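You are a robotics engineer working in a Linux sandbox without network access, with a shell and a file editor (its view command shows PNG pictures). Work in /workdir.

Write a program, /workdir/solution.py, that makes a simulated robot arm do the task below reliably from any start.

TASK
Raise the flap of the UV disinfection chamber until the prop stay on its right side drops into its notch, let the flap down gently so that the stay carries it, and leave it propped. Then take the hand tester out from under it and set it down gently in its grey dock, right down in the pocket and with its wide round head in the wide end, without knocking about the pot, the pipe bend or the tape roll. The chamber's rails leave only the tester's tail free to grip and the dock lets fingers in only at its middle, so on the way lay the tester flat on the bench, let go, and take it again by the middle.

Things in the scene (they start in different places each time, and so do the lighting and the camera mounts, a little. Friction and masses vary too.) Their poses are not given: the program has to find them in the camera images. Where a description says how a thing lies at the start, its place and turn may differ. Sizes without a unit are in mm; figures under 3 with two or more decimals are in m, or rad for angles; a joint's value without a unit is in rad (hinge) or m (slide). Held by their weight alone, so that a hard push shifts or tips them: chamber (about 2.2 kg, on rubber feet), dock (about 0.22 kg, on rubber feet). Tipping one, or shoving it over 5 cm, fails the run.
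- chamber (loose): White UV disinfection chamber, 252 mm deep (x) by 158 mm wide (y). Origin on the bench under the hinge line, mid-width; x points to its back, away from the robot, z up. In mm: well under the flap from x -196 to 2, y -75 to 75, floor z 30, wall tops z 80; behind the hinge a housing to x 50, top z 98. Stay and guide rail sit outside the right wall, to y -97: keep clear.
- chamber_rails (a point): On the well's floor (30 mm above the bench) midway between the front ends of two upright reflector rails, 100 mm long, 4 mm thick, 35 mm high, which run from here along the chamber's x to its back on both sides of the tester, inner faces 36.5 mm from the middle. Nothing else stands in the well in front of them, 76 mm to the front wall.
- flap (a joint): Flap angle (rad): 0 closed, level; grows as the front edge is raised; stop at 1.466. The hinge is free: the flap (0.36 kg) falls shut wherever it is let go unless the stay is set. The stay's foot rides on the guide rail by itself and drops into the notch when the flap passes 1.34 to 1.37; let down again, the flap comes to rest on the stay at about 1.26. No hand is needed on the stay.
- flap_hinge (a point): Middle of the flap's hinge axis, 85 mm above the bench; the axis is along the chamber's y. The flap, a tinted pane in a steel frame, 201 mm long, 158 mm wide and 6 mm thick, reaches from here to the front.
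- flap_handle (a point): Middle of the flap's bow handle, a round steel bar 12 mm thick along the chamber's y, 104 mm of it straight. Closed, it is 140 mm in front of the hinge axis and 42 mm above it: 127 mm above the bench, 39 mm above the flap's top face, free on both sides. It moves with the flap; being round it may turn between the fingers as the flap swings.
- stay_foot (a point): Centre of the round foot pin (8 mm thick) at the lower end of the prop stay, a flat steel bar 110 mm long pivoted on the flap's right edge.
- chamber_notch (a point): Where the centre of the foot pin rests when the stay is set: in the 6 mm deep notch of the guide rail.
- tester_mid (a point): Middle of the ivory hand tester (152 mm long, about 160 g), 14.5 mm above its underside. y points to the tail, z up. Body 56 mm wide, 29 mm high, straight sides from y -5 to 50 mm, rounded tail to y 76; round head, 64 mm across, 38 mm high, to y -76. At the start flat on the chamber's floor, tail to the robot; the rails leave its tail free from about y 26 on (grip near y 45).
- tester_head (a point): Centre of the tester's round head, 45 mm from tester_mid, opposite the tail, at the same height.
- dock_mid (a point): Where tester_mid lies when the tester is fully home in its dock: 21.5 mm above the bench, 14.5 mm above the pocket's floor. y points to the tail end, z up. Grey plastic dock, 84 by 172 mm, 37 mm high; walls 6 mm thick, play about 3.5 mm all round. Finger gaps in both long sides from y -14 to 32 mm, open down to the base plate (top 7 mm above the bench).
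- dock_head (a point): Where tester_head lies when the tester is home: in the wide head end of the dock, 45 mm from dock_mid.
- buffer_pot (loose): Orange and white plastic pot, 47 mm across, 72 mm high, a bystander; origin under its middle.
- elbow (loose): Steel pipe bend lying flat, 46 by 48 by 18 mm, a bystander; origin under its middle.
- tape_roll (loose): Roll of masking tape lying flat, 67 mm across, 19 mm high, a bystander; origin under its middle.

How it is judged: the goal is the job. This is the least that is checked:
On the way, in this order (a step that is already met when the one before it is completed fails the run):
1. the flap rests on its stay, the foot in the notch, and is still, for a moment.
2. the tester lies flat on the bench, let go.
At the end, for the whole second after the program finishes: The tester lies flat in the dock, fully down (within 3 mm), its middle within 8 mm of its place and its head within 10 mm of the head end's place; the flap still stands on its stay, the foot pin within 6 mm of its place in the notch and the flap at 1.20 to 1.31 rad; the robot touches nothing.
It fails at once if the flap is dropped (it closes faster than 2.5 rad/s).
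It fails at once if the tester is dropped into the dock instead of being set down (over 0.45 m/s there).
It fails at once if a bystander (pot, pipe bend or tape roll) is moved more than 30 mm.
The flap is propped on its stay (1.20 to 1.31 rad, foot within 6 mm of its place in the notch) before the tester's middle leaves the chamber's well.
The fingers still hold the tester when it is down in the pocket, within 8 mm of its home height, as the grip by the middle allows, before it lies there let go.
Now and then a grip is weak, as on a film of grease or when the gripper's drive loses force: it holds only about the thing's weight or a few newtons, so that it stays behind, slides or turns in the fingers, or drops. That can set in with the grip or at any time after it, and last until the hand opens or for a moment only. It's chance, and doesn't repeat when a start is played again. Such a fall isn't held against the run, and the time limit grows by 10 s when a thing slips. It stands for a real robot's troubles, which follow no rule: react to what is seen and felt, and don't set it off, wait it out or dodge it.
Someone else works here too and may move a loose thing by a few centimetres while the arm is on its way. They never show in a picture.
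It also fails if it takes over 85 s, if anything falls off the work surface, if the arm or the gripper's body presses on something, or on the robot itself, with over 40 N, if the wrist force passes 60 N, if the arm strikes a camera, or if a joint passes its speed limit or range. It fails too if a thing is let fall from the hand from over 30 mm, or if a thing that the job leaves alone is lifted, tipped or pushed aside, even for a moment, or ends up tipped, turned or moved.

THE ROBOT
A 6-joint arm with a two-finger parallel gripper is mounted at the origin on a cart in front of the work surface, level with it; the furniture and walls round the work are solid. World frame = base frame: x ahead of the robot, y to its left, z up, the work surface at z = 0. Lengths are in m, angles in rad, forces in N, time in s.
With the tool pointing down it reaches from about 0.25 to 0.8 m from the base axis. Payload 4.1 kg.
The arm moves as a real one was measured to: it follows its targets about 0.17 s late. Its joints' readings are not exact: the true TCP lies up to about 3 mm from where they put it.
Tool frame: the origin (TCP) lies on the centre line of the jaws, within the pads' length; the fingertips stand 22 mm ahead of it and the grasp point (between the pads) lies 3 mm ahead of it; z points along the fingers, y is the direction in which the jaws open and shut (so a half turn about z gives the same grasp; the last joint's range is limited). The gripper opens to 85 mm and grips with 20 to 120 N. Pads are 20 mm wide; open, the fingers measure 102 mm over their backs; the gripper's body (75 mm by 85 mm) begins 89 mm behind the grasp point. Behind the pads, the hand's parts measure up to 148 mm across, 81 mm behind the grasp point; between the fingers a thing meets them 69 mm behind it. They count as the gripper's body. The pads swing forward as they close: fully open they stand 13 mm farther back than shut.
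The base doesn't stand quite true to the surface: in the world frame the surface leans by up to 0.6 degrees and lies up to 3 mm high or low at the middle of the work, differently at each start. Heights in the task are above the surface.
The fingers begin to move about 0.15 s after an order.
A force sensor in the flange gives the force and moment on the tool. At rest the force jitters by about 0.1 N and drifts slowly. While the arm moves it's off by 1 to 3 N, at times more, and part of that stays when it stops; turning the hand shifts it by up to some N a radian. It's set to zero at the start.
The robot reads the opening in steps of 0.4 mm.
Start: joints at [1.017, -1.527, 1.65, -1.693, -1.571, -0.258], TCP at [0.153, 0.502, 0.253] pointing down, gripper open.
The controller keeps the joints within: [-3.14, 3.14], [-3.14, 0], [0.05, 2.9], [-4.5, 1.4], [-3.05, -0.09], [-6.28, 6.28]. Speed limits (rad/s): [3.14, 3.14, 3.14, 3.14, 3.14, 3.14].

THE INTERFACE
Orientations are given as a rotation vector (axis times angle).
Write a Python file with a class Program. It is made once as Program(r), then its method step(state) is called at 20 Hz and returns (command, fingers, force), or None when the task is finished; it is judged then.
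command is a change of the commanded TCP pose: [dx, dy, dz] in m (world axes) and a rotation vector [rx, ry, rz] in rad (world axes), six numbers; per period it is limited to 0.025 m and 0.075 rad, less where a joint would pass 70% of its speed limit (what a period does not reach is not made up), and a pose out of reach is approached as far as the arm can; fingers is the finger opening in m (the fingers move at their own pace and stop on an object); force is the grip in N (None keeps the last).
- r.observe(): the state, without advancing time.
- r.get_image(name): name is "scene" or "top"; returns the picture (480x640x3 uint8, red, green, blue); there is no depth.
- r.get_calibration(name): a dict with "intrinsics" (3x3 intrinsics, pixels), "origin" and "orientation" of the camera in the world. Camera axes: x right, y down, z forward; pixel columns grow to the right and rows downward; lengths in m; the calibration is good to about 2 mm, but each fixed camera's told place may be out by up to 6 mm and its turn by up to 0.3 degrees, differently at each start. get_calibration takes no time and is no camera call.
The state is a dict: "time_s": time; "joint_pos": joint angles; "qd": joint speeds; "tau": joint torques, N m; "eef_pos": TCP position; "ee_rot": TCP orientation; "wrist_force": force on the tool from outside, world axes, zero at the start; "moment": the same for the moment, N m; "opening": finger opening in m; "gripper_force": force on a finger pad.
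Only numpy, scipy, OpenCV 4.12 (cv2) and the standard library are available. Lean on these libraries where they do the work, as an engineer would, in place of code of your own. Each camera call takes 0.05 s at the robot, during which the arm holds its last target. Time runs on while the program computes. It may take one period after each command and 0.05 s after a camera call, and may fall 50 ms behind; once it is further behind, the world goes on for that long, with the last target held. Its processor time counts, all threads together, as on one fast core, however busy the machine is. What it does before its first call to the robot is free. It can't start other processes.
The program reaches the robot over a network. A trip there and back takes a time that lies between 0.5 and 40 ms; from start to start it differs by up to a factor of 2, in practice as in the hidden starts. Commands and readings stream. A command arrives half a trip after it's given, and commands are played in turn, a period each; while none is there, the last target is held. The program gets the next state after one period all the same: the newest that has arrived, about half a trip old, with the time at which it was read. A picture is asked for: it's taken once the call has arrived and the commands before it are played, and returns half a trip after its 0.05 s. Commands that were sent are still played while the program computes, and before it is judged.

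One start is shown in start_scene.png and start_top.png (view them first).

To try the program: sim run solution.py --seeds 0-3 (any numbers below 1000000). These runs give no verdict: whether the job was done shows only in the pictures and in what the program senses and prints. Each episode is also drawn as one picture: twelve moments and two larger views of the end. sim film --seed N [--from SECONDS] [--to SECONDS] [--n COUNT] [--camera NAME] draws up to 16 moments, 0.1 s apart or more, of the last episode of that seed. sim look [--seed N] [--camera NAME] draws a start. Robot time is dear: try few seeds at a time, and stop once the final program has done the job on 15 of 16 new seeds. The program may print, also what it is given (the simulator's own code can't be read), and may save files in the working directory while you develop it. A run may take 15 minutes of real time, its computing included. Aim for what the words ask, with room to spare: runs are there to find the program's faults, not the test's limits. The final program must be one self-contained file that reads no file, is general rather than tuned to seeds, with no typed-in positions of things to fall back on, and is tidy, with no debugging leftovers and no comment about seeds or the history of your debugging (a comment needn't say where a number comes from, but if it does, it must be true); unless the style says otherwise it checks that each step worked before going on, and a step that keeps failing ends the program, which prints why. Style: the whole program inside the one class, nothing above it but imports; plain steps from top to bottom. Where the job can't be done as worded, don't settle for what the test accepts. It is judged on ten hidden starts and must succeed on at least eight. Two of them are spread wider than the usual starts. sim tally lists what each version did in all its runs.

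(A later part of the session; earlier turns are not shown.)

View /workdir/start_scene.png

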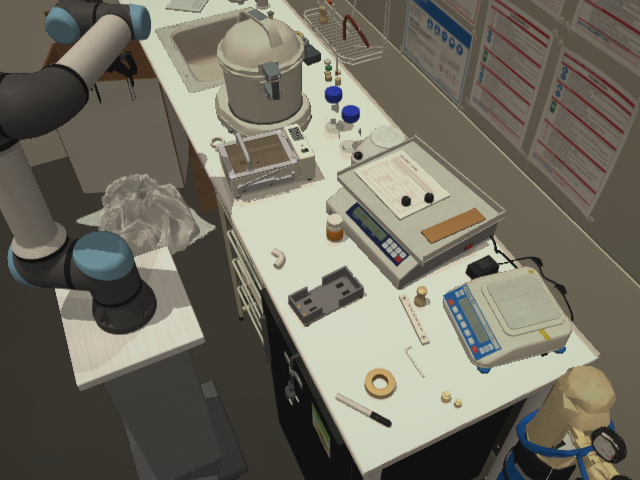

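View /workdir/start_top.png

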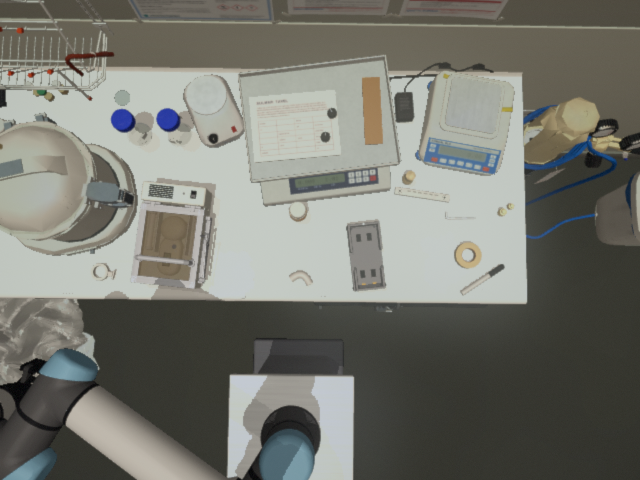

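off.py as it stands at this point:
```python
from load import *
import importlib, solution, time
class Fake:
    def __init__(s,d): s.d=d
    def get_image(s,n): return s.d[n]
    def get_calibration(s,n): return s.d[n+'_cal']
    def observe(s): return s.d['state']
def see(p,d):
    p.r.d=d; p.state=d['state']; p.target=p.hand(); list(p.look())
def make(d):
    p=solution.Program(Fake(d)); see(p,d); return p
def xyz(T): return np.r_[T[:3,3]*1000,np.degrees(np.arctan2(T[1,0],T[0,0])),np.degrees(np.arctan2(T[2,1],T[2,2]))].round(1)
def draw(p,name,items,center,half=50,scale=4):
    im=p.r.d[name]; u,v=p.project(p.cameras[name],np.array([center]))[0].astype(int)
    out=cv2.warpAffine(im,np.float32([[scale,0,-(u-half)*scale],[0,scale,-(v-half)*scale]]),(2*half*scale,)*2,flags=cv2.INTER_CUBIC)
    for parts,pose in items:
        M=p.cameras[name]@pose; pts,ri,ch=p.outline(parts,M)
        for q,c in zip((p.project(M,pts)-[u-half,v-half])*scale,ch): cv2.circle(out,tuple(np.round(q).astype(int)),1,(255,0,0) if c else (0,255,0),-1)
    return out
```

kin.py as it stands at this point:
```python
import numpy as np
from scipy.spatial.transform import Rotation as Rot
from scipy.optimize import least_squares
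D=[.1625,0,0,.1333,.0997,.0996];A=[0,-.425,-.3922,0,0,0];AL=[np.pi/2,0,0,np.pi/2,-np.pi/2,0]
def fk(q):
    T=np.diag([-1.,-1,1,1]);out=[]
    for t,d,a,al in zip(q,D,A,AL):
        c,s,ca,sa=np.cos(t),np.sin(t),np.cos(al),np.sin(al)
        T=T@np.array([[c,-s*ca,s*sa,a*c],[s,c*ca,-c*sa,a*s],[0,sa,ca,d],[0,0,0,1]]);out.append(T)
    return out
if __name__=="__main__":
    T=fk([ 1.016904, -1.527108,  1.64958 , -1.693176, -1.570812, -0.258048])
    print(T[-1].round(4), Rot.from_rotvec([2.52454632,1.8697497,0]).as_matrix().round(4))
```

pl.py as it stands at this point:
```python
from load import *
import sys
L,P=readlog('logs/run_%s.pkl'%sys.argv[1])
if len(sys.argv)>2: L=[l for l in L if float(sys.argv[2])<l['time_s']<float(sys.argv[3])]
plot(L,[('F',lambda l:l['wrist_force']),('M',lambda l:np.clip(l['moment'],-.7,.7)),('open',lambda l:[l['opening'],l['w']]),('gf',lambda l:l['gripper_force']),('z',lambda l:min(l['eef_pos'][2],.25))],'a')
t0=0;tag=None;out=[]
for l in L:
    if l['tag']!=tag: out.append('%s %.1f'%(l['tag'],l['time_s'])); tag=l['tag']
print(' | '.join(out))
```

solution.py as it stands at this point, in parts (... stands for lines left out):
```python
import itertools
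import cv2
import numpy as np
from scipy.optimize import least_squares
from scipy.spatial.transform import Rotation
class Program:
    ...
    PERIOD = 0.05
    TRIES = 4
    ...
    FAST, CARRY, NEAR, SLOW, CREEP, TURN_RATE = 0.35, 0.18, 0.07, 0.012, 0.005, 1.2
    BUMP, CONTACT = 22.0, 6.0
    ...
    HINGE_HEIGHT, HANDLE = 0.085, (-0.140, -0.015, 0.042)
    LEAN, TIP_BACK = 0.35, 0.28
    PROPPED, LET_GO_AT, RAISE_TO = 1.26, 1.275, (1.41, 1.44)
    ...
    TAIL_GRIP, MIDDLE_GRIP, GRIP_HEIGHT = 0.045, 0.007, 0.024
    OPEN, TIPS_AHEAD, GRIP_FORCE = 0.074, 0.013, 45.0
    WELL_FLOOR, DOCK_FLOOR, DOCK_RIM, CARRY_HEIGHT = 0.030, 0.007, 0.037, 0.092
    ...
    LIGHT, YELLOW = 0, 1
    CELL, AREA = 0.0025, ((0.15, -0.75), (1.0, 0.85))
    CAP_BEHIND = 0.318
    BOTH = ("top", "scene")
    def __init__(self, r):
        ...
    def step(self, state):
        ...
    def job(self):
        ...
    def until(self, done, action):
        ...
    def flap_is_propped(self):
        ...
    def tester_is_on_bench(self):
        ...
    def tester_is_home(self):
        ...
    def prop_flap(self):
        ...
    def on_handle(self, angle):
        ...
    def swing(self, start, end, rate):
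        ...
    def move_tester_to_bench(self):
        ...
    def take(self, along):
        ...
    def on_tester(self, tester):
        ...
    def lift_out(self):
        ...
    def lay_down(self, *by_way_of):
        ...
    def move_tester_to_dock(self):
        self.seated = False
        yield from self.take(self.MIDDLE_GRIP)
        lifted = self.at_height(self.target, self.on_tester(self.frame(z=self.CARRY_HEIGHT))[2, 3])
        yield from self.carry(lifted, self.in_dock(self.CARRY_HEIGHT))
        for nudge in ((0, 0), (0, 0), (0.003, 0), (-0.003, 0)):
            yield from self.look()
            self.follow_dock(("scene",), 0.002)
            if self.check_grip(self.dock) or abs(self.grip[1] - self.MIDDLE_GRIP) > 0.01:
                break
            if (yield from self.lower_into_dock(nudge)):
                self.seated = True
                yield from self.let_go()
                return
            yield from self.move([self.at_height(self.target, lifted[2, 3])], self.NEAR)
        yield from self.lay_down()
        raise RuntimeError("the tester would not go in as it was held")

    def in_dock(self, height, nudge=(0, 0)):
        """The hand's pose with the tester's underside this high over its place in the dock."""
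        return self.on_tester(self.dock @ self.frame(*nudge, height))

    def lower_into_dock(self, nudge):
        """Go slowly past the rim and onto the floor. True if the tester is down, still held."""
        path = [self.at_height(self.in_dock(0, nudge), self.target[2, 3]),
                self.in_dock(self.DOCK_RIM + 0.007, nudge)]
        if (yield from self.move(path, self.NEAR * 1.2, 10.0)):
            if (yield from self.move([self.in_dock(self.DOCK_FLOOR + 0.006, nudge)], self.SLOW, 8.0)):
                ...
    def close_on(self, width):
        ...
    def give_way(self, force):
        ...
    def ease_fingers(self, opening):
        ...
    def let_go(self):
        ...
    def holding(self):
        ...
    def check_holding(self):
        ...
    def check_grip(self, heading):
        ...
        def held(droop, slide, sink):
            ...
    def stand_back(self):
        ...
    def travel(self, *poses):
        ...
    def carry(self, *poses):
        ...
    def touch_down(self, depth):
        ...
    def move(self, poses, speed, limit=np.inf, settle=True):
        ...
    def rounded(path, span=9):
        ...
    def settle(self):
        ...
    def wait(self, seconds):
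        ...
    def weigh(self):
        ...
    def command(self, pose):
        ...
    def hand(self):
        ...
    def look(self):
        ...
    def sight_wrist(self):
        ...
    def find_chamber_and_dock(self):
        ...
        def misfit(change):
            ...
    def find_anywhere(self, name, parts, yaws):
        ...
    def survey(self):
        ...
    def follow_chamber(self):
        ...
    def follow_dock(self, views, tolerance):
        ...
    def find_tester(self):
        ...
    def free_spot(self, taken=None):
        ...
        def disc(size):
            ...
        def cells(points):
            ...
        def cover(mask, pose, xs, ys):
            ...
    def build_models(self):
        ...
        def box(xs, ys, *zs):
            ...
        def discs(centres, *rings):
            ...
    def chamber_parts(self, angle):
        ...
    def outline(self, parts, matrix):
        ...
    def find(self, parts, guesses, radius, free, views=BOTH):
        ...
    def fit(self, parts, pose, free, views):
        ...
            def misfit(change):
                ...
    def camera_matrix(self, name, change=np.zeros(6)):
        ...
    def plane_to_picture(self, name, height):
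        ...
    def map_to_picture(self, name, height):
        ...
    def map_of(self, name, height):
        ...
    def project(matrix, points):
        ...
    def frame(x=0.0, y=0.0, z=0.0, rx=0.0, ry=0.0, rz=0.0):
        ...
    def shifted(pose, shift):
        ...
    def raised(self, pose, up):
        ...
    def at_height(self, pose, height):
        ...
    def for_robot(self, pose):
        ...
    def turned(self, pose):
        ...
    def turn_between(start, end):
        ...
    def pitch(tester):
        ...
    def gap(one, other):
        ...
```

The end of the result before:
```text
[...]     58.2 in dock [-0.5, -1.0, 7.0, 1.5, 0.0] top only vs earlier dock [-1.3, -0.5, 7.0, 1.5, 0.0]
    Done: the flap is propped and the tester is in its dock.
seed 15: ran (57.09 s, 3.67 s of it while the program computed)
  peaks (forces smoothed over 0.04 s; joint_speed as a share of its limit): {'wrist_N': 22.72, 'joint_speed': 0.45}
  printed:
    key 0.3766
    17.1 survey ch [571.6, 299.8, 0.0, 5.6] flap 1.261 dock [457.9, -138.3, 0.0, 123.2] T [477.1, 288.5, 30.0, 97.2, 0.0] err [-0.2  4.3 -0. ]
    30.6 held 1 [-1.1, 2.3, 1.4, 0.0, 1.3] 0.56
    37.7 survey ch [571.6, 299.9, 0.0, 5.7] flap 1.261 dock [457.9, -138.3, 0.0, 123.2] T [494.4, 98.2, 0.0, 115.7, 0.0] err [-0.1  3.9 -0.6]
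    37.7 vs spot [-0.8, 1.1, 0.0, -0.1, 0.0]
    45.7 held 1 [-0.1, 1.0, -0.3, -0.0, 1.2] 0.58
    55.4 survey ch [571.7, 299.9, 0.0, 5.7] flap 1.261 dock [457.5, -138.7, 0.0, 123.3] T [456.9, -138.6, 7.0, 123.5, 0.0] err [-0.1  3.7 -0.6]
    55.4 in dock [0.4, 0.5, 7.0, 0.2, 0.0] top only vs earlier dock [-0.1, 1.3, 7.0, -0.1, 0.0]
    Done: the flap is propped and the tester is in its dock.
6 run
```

```bash
cd /workdir; cat >> off.py <<'E'
np.set_printoptions(suppress=True,linewidth=200)
cv2.setNumThreads(1)
def showy(p,c):
    y=p.pictures[c][...,1]; m=np.median(y[200:330,250:450]); return np.repeat(np.clip((y-m+.3)/1.0*255,0,255).astype(np.uint8)[...,None],3,2)
E
cat > t11.py <<'E'
from off import *
ims=[]
for key in ('0.4106','0.3827','0.3828','0.4094'):
    L,P=readlog('logs/run_%s.pkl'%key); p=make(P[0]); p.find_chamber_and_dock()
    d=P[-2]; see(p,d); p.error=d['error']; hand=p.shifted(p.hand(),p.error); p.follow_dock(('scene',),.002)
    level=p.frame(*hand[:3,3],rz=np.arctan2(hand[1,1],hand[0,1]))
    if level[:3,0]@p.dock[:3,0]<0: level=level@p.frame(rz=np.pi)
    T=level@p.frame(0,-.007,-.024)
    zs=[l['eef_pos'][2] for l in L if 'lower_into_dock' in l['tag']]; print(key,'dock touch z - expected',(min(zs)+p.error[2]-.031)*1000)
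    for c in p.BOTH:
        ims.append(draw(p,c,[(p.tester_parts,T)],T[:3,3]-[0,0,.02],56)); raw=d[c]; d[c]=showy(p,c); ims.append(draw(p,c,[],T[:3,3]-[0,0,.02],56)); d[c]=raw
save('a',grid(ims,4))
E
python3 t11.py
```

View /workdir/pics/a.png

```text
0.4106 dock touch z - expected 1.8726784258377427
0.3827 dock touch z - expected 0.0753083666013149
0.3828 dock touch z - expected 3.5229665547552305
0.4094 dock touch z - expected 1.9780085924976931
```

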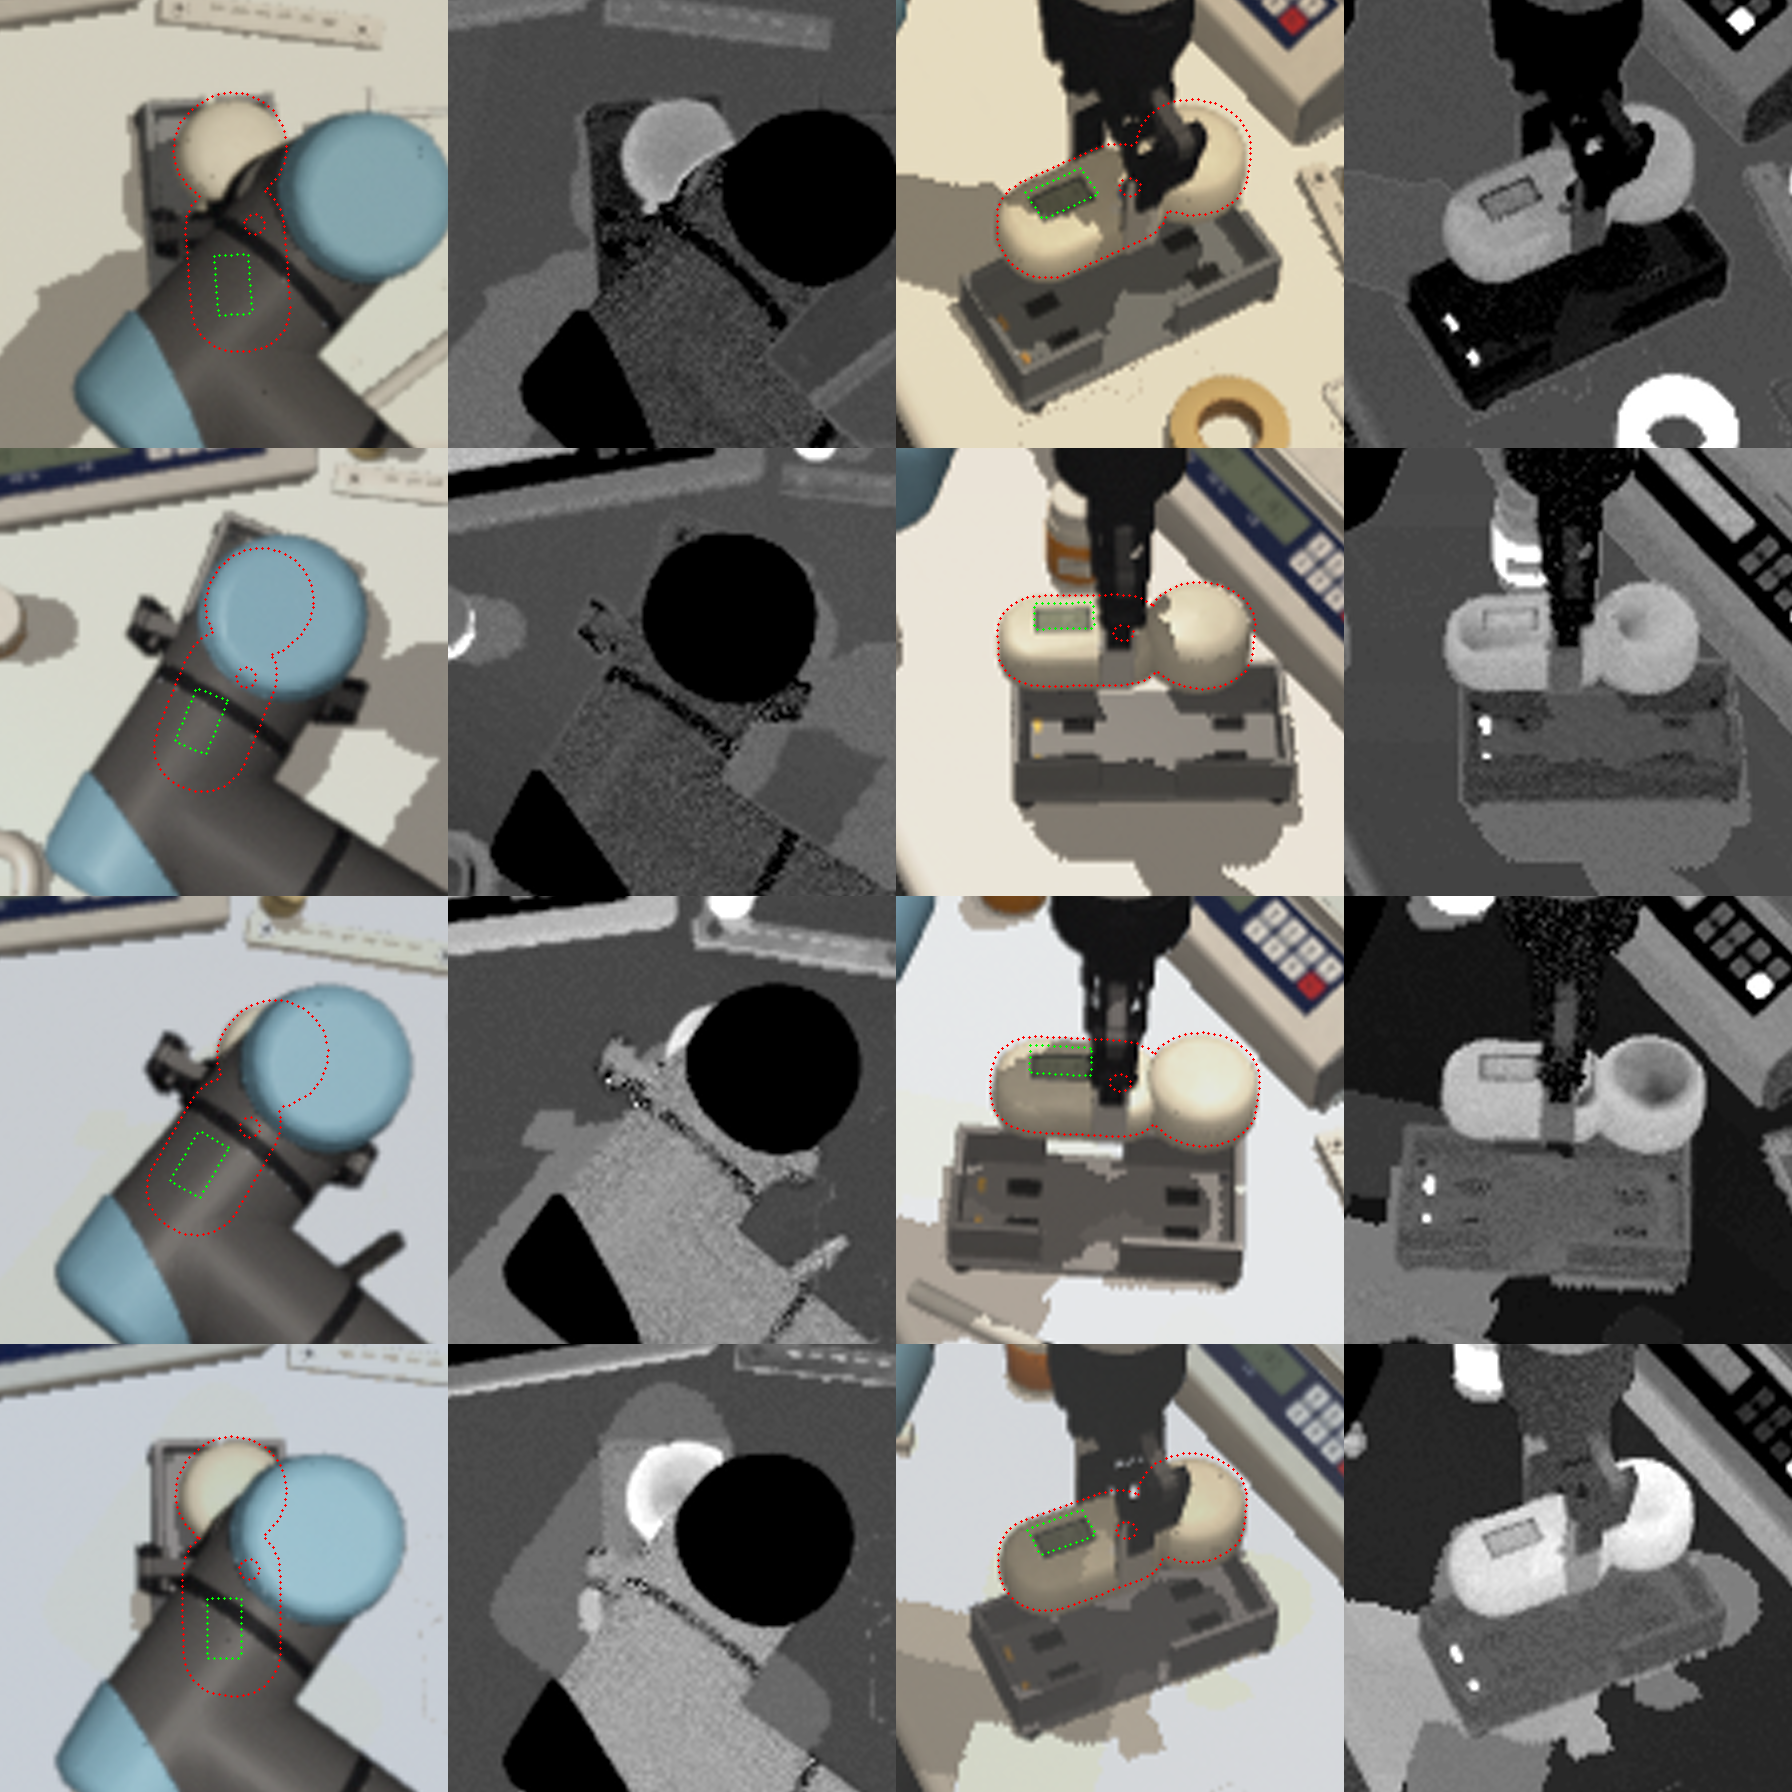

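```bash
cd /workdir; cat > t12.py <<'E'
from off import *
import glob
from scipy.optimize import least_squares
from kin import fk
obs=[]; runs=sorted(glob.glob('logs/*.pkl'))
for ri,fn in enumerate(runs):
    L,P=readlog(fn); p=make(P[0])
    for d in P[1:]:
        see(p,d); h=p.hand(); W=h@p.frame(rz=-d['state']['joint_pos'][5])
        for c in ('top',):
            y=p.pictures[c][...,1]; u,v=np.round(p.project(p.cameras[c],(h@[0,0,-.325,1])[None,:3])[0]).astype(int)
            if not(40<v<440): continue
            thr=(np.median(y[v-5:v+6,u-5:u+6])*.5+np.median(y)*.5)
            big=cv2.resize(y[v-40:v+40,u-40:u+40],None,fx=4,fy=4,interpolation=cv2.INTER_LINEAR)
            n,lab=cv2.connectedComponents((big<thr).astype(np.uint8)); m=(lab==lab[160,160]).astype(np.uint8)
            ct=max(cv2.findContours(m,cv2.RETR_EXTERNAL,cv2.CHAIN_APPROX_NONE)[0],key=len)[::12,0]
            obs.append((ri,p.cameras[c],W,(ct+.5)/4-.5+[u-40,v-40]))
print(len(obs)); print(W.round(2))
A=np.arange(36)*np.pi/18
def cloud(x):
    r0,z0,r1,z1,r2,z2,kx,ky,cx,cy=x
    ring=lambda r,z: np.c_[r*np.cos(A)+cx,r*np.sin(A)+cy,-z*np.ones(36)]
    return np.vstack([ring(r0,z0),ring(r1,z1),ring(r2,z2+kx*np.cos(A)+ky*np.sin(A))])/1000
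N=np.c_[np.cos(A+.05),np.sin(A+.05)]
def res(x,split=False):
    C=cloud(x[:10]); out=[]
    for ri,cam,W,ct in obs:
        T=W.copy(); T[:2,3]+=x[10+2*ri:12+2*ri]/1000
        out.append((p.project(cam@T,C)@N.T).max(0)-(ct@N.T).max(0))
    return out if split else np.concatenate(out+[(x[:10]-x0[:10])*.02])
x0=np.r_[30,342,36,335,38,315,0,0,0,0,np.zeros(2*len(runs))].astype(float)
s=least_squares(res,x0,loss='soft_l1',f_scale=.3); print(s.x[:10].round(1), s.fun.std()); print(dict(zip(runs,s.x[10:].reshape(-1,2).round(1).tolist())))
for (ri,cam,W,ct),r in zip(obs,res(s.x,True)):
    if ri in(3,9): print(ri,W[:3,3].round(2),r.std().round(2),(2*r@N/36).round(2))
E
python3 t12.py
```

```text
104
[[ 0.96  0.27 -0.    0.29]
 [ 0.27 -0.96 -0.    0.22]
 [-0.    0.   -1.    0.19]
 [ 0.    0.    0.    1.  ]]
[ 30.  342.   36.1 334.8  39.6 306.9 -19.6  -1.8   0.9   0.2] 3.4410715821912223
{'logs/ex_0.3710.pkl': [-8.0, -0.1], 'logs/ex_0.3994.pkl': [3.7, 1.6], 'logs/run_0.3758.pkl': [-0.2, 0.7], 'logs/run_0.3766.pkl': [-1.0, 4.0], 'logs/run_0.3827.pkl': [3.3, 2.6], 'logs/run_0.3828.pkl': [6.5, 4.0], 'logs/run_0.3863.pkl': [-0.8, -2.2], 'logs/run_0.3994.pkl': [3.5, 2.1], 'logs/run_0.4094.pkl': [-4.2, 2.4], 'logs/run_0.4106.pkl': [-4.5, 6.5]}
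3 [0.44 0.27 0.17] 0.3 [0.04 0.03]
3 [0.58 0.28 0.24] 0.45 [0.16 0.38]
3 [0.29 0.22 0.19] 0.45 [ 0.31 -0.4 ]
3 [0.43 0.28 0.11] 0.36 [ 0.03 -0.38]
3 [0.45 0.08 0.12] 0.3 [-0.1   0.18]
3 [0.29 0.22 0.19] 0.36 [ 0.16 -0.31]
3 [0.49 0.09 0.08] 0.25 [-0.05  0.18]
3 [ 0.45 -0.15  0.12] 0.72 [-0.49  0.79]
3 [0.29 0.22 0.19] 0.33 [ 0.06 -0.26]
9 [0.51 0.25 0.17] 0.49 [ 0.26 -0.01]
9 [0.66 0.26 0.24] 0.58 [-0.06 -0.36]
9 [0.29 0.22 0.19] 0.24 [-0.11  0.09]
9 [0.51 0.26 0.11] 0.98 [0.12 0.53]
9 [0.4  0.07 0.12] 0.2 [0.03 0.12]
9 [0.29 0.22 0.19] 0.23 [-0.13  0.08]
9 [0.44 0.08 0.08] 0.29 [ 0.07 -0.15]
9 [ 0.48 -0.29  0.12] 1.17 [1.57 0.32]
9 [0.29 0.22 0.19] 0.24 [-0.17 -0.01]
```

```bash
cd /workdir; cat > t13.py <<'E'
from off import *
import glob
A=np.arange(24)*np.pi/12
ring=lambda r,z: np.c_[r*np.cos(A),r*np.sin(A),-z*np.ones(24)]
cap=[(np.vstack([ring(30,342),ring(36,335),ring(39,307-19.6*np.cos(A))])/1000,1,-1,False)]
ims=[]
for fn in sorted(glob.glob('logs/run*.pkl')):
    L,P=readlog(fn); p=make(P[0]); p.find_chamber_and_dock(); row=[];E=[]
    for i,d in enumerate(P[1:]):
        see(p,d); W=p.hand()@p.frame(rz=-d['state']['joint_pos'][5])
        s,q=p.find(cap,[W],.015,'x y',('top',)); e=(s-W)[:2,3]*1000
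        if i in(0,3,4,6,7): row.append('%s/%s %.2f'%(e.round(1),(d['error'][:2]*1000).round(1),q))
        if i==7: e7=d['error'][:2]*1000; m7=e; p.follow_dock(('scene',),.002); ims.append(draw(p,'top',[(cap,s)],(W@[0,0,-.33,1])[:3],36,6))
        if i==4: e4=d['error'][:2]*1000; m4=e
    print(fn[9:15],*row)
    # truth from where the tester ended up
    see(p,P[6]); p.spot=p.frame(*P[5]['state']['eef_pos'][:2]+[.045,0],rz=1.8); p.find_tester(); T=p.fit(p.tester_parts,p.tester,'x y rz',('top',))[0]
    tcp=[l['eef_pos'] for l in L if 'let_go' in l['tag']]; g=((T@[0,.045,0,1])[:2]-tcp[0][:2])*1000
    lat=T[:2,0]; grip=[l['eef_pos'] for l in L if 'take/close_on' in l['tag']][-1]
    along=(np.linalg.inv(T)@[*(grip[:2]),0,1])[1]
    see(p,P[-1]); p.seated=True; p.find_tester(); T2=p.fit(p.tester_parts,p.tester,'x y rz',('top',))[0]
    print('    laid: lateral true %.1f model %.1f blob %.1f'%(g@lat,m4@lat,e4@lat),' dock lateral true %.1f model %.1f blob %.1f'%(((T2@[0,.007,0,1])[:2]-tcp[-1][:2])*1000@T2[:2,0],m7@T2[:2,0],e7@T2[:2,0]),
      ' along(true change) %.1f model %.1f blob %.1f'%(((T2@[0,along,0,1])[:2]-tcp[-1][:2])*1000@T2[:2,1],m7@T2[:2,1]-m4@T[:2,1],e7@T2[:2,1]-e4@T[:2,1]))
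save('a',grid(ims,4))
E
python3 t13.py
```

View /workdir/pics/a.png

```text
0.3758 [0.1 1. ]/[-0.1  1.3] 0.99 [-0.  -0.7]/[1.5 0.7] 0.97 [-0.3  0.4]/[-0.9 -0. ] 1.00 [-0.7  0.3]/[1.5 0.4] 1.00 [-0.8  1.6]/[1.5 0.4] 0.99
    laid: lateral true -1.7 model 0.5 blob 0.2  dock lateral true -0.8 model 1.3 blob 0.9  along(true change) 1.7 model 1.1 blob -2.2
0.3766 [0.  4.4]/[-0.6  4.7] 0.94 [-0.6  3.5]/[-0.1  4.6] 1.00 [-0.1  3.3]/[-0.3  3.2] 0.99 [-0.3  3.5]/[-0.1  3.4] 1.00 [0.6 3.1]/[0.3 2.9] 1.00
    laid: lateral true 2.3 model 3.1 blob 3.0  dock lateral true 2.1 model 2.3 blob 2.3  along(true change) 0.8 model -0.9 blob -0.7
0.3827 [4.5 3.2]/[4.3 3.8] 0.80 [4.  2.4]/[5.6 3.6] 1.00 [4.1 2. ]/[3.5 1.3] 0.99 [4.1 2.5]/[3.5 1.8] 0.95 [4.3 1.9]/[4.2 1.9] 0.97
    laid: lateral true 0.0 model 2.0 blob 1.3  dock lateral true 2.6 model 3.5 blob 3.4  along(true change) 2.0 model 0.9 blob 0.4
0.3828 [6.9 4.2]/[7.1 4.3] 0.93 [7.  2.8]/[8.7 4.9] 0.92 [7.1 3.2]/[6.5 2.9] 1.00 [6.8 3.2]/[6.6 2.8] 1.00 [6.3 4.1]/[7.  2.9] 1.00
    laid: lateral true -3.2 model -0.5 blob -0.5  dock lateral true 4.4 model 6.6 blob 5.8  along(true change) 1.5 model 4.1 blob 2.4
0.3863 [ 0.2 -1.8]/[ 0.4 -1.2] 0.92 [-0.6 -3. ]/[-0.  -2.7] 1.00 [ 0.1 -3.1]/[-0.5 -3.3] 1.00 [-0.2 -2.7]/[-0.4 -2.8] 1.00 [ 1.  -2.6]/[ 0.9 -2.6] 0.99
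    laid: lateral true -6.3 model -2.6 blob -2.4  dock lateral true -6.2 model -2.6 blob -2.7  along(true change) -3.0 model -2.7 blob -3.1
0.3994 [4.4 1.8]/[4.6 2.4] 0.87 [4.6 1.2]/[5.9 2.2] 0.99 [4.1 1.2]/[3.4 0.8] 1.00 [4.1 1.7]/[3.9 1.5] 0.99 [3.5 1.5]/[3.2 1.7] 1.00
    laid: lateral true -3.8 model -1.4 blob -1.3  dock lateral true -1.6 model -0.1 blob 0.2  along(true change) 1.3 model 0.3 blob -0.3
0.4094 [-3.5  2.2]/[-4.   3.2] 0.95 [-3.7  0.5]/[-3.   1.2] 1.00 [-4.1  2. ]/[-4.5  1.3] 0.98 [-4.3  1.8]/[-4.8  1.3] 1.00 [-5.2  4.1]/[-5.2  3.5] 0.99
    laid: lateral true 1.5 model 3.5 blob 3.1  dock lateral true 0.8 model 4.0 blob 3.3  along(true change) 3.1 model 2.5 blob 1.8
0.4106 [-3.7  7.1]/[-3.7  7.5] 0.85 [-4.   5.8]/[-2.9  6.6] 1.00 [-3.5  6. ]/[-4.   5.4] 0.99 [-3.8  6.2]/[-4.4  5.6] 1.00 [-3.4  8.4]/[-3.2  7.7] 1.00
    laid: lateral true 6.5 model 6.8 blob 6.4  dock lateral true 7.1 model 8.6 blob 7.8  along(true change) 3.0 model 1.4 blob 0.7
```

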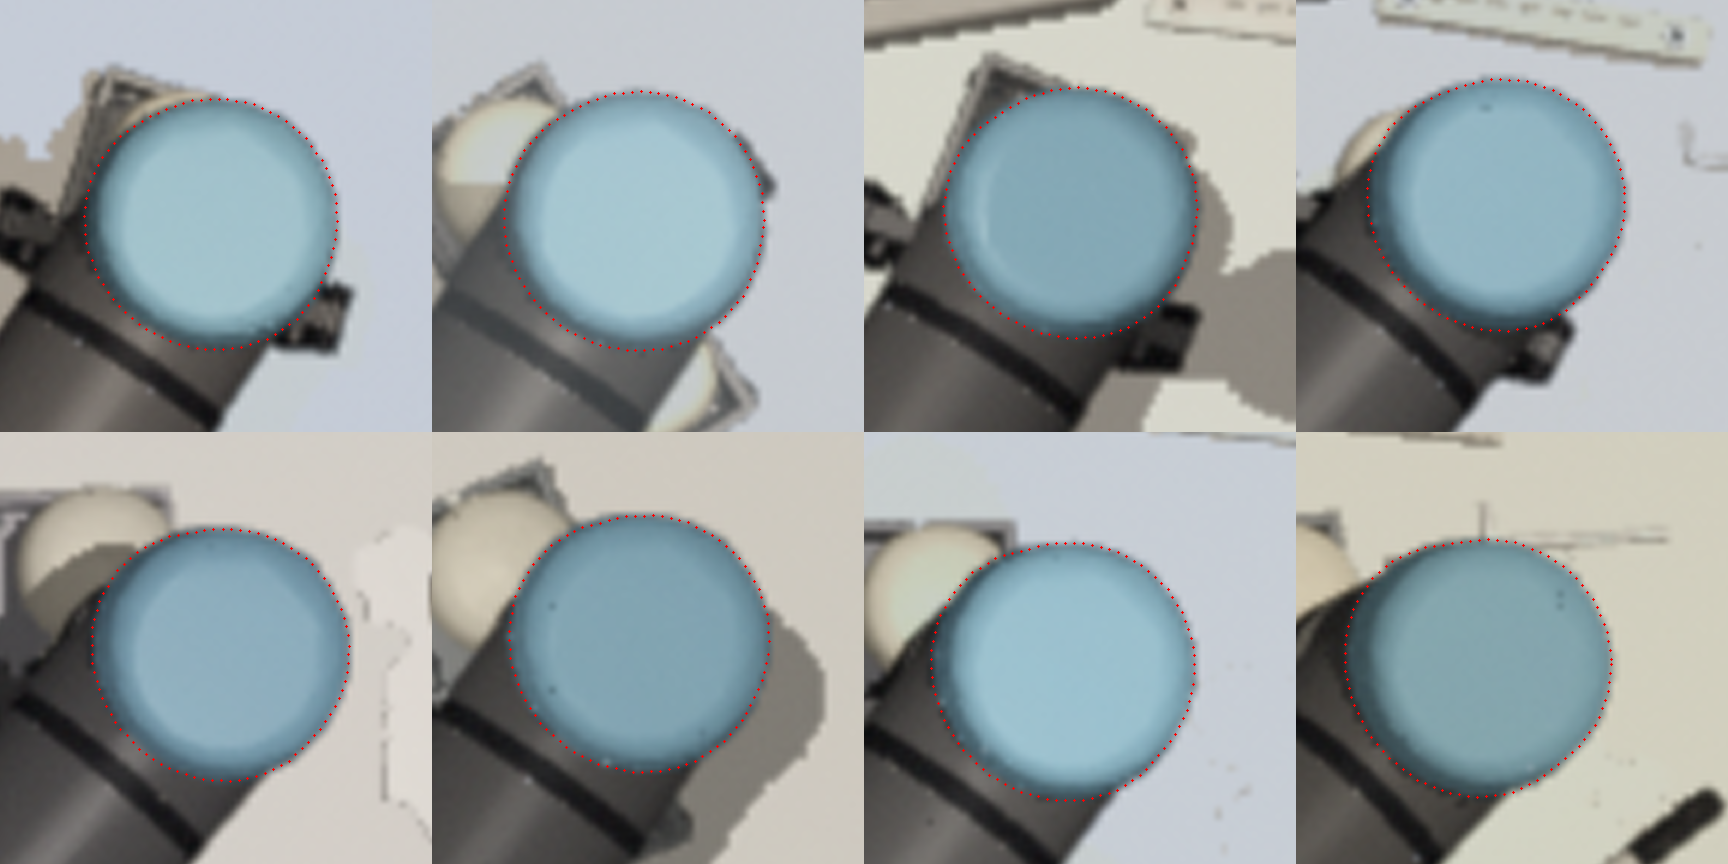

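```bash
cd /workdir; cat > t14.py <<'E'
from off import *
import glob
exec(open('t13.py').read().split('ims=[]')[0])
for fn in sorted(glob.glob('logs/run*.pkl')):
    L,P=readlog(fn); p=make(P[0]); p.find_chamber_and_dock(); d=P[1]; see(p,d); p.follow_chamber(); c0=p.chamber
    W=p.hand()@p.frame(rz=-d['state']['joint_pos'][5]); s,q=p.find(cap,[W],.015,'x y',('top',)); e=(s-W)[:3,3]
    cl=[l for l in L if l['tag']=='close_on']; bar=(c0@[-.14,-.015,.127,1])[:3]
    h0=p.fit(p.housing_parts,c0,'x y',p.BOTH)[0]; F=np.array([l['wrist_force'] for l in cl])
    see(p,P[3]); h1=p.fit(p.housing_parts,c0,'x y',p.BOTH)[0]
    sw=[l for l in L if l['tag']=='swing']; Fs=np.array([l['wrist_force'] for l in sw])-cl[0]['wrist_force']
    hinge=(c0@[0,-.015,.085,1])[:3]-(bar-sw[0]['eef_pos']-[0,0,0]); rad=[np.linalg.norm((l['eef_pos']-hinge)) for l in sw]
    print(fn[9:15],'jaw centre beyond model (tool y) %.1f'%((bar-e-cl[-1]['eef_pos'])@c0[:3,0]*1000),'closeF',np.abs(F-F[0]).max(0).round(0),'housing moved',xyz(np.linalg.inv(h0)@h1)[:2],'swingF',Fs.min(0).round(0),Fs.max(0).round(0),'end',Fs[-1].round(1),'creep %.1f'%((rad[-1]-rad[0])*1000))
E
python3 t14.py
```

```text
0.3758 jaw centre beyond model (tool y) 0.6 closeF [9. 3. 8.] housing moved [-0. -0.] swingF [-13.  -4.  -5.] [3. 2. 8.] end [2.3 1.2 1.1] creep 5.6
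0.3766 jaw centre beyond model (tool y) -0.7 closeF [2. 1. 1.] housing moved [-0.   0.8] swingF [-14.  -7.  -5.] [3. 2. 9.] end [ 0.8 -0.7  0.9] creep 5.3
0.3827 jaw centre beyond model (tool y) 1.6 closeF [19.  4. 11.] housing moved [-0.   0.5] swingF [-13.  -3.  -5.] [2. 3. 7.] end [1.2 0.5 0.5] creep 5.0
0.3828 jaw centre beyond model (tool y) 0.6 closeF [6. 2. 5.] housing moved [-0.1  0.1] swingF [-10.  -1.  -4.] [1. 3. 7.] end [0.8 1.9 0.9] creep 4.3
0.3863 jaw centre beyond model (tool y) 0.4 closeF [4. 1. 4.] housing moved [0.3 1.4] swingF [-16.  -5.  -4.] [1. 0. 9.] end [0.9 0.3 1. ] creep 6.4
0.3994 jaw centre beyond model (tool y) 1.4 closeF [14.  5. 10.] housing moved [-0.1  0.8] swingF [-15.  -4.  -5.] [2. 2. 8.] end [1.5 1.3 0.8] creep 5.7
0.4094 jaw centre beyond model (tool y) -0.4 closeF [5. 1. 4.] housing moved [0.3 0.7] swingF [-12.  -0.  -4.] [2. 5. 7.] end [1.5 1.  1.8] creep 5.5
0.4106 jaw centre beyond model (tool y) -0.5 closeF [6. 2. 3.] housing moved [0.  0.3] swingF [-11.  -3.  -5.] [3. 2. 7.] end [1.4 1.  0. ] creep 4.0
```

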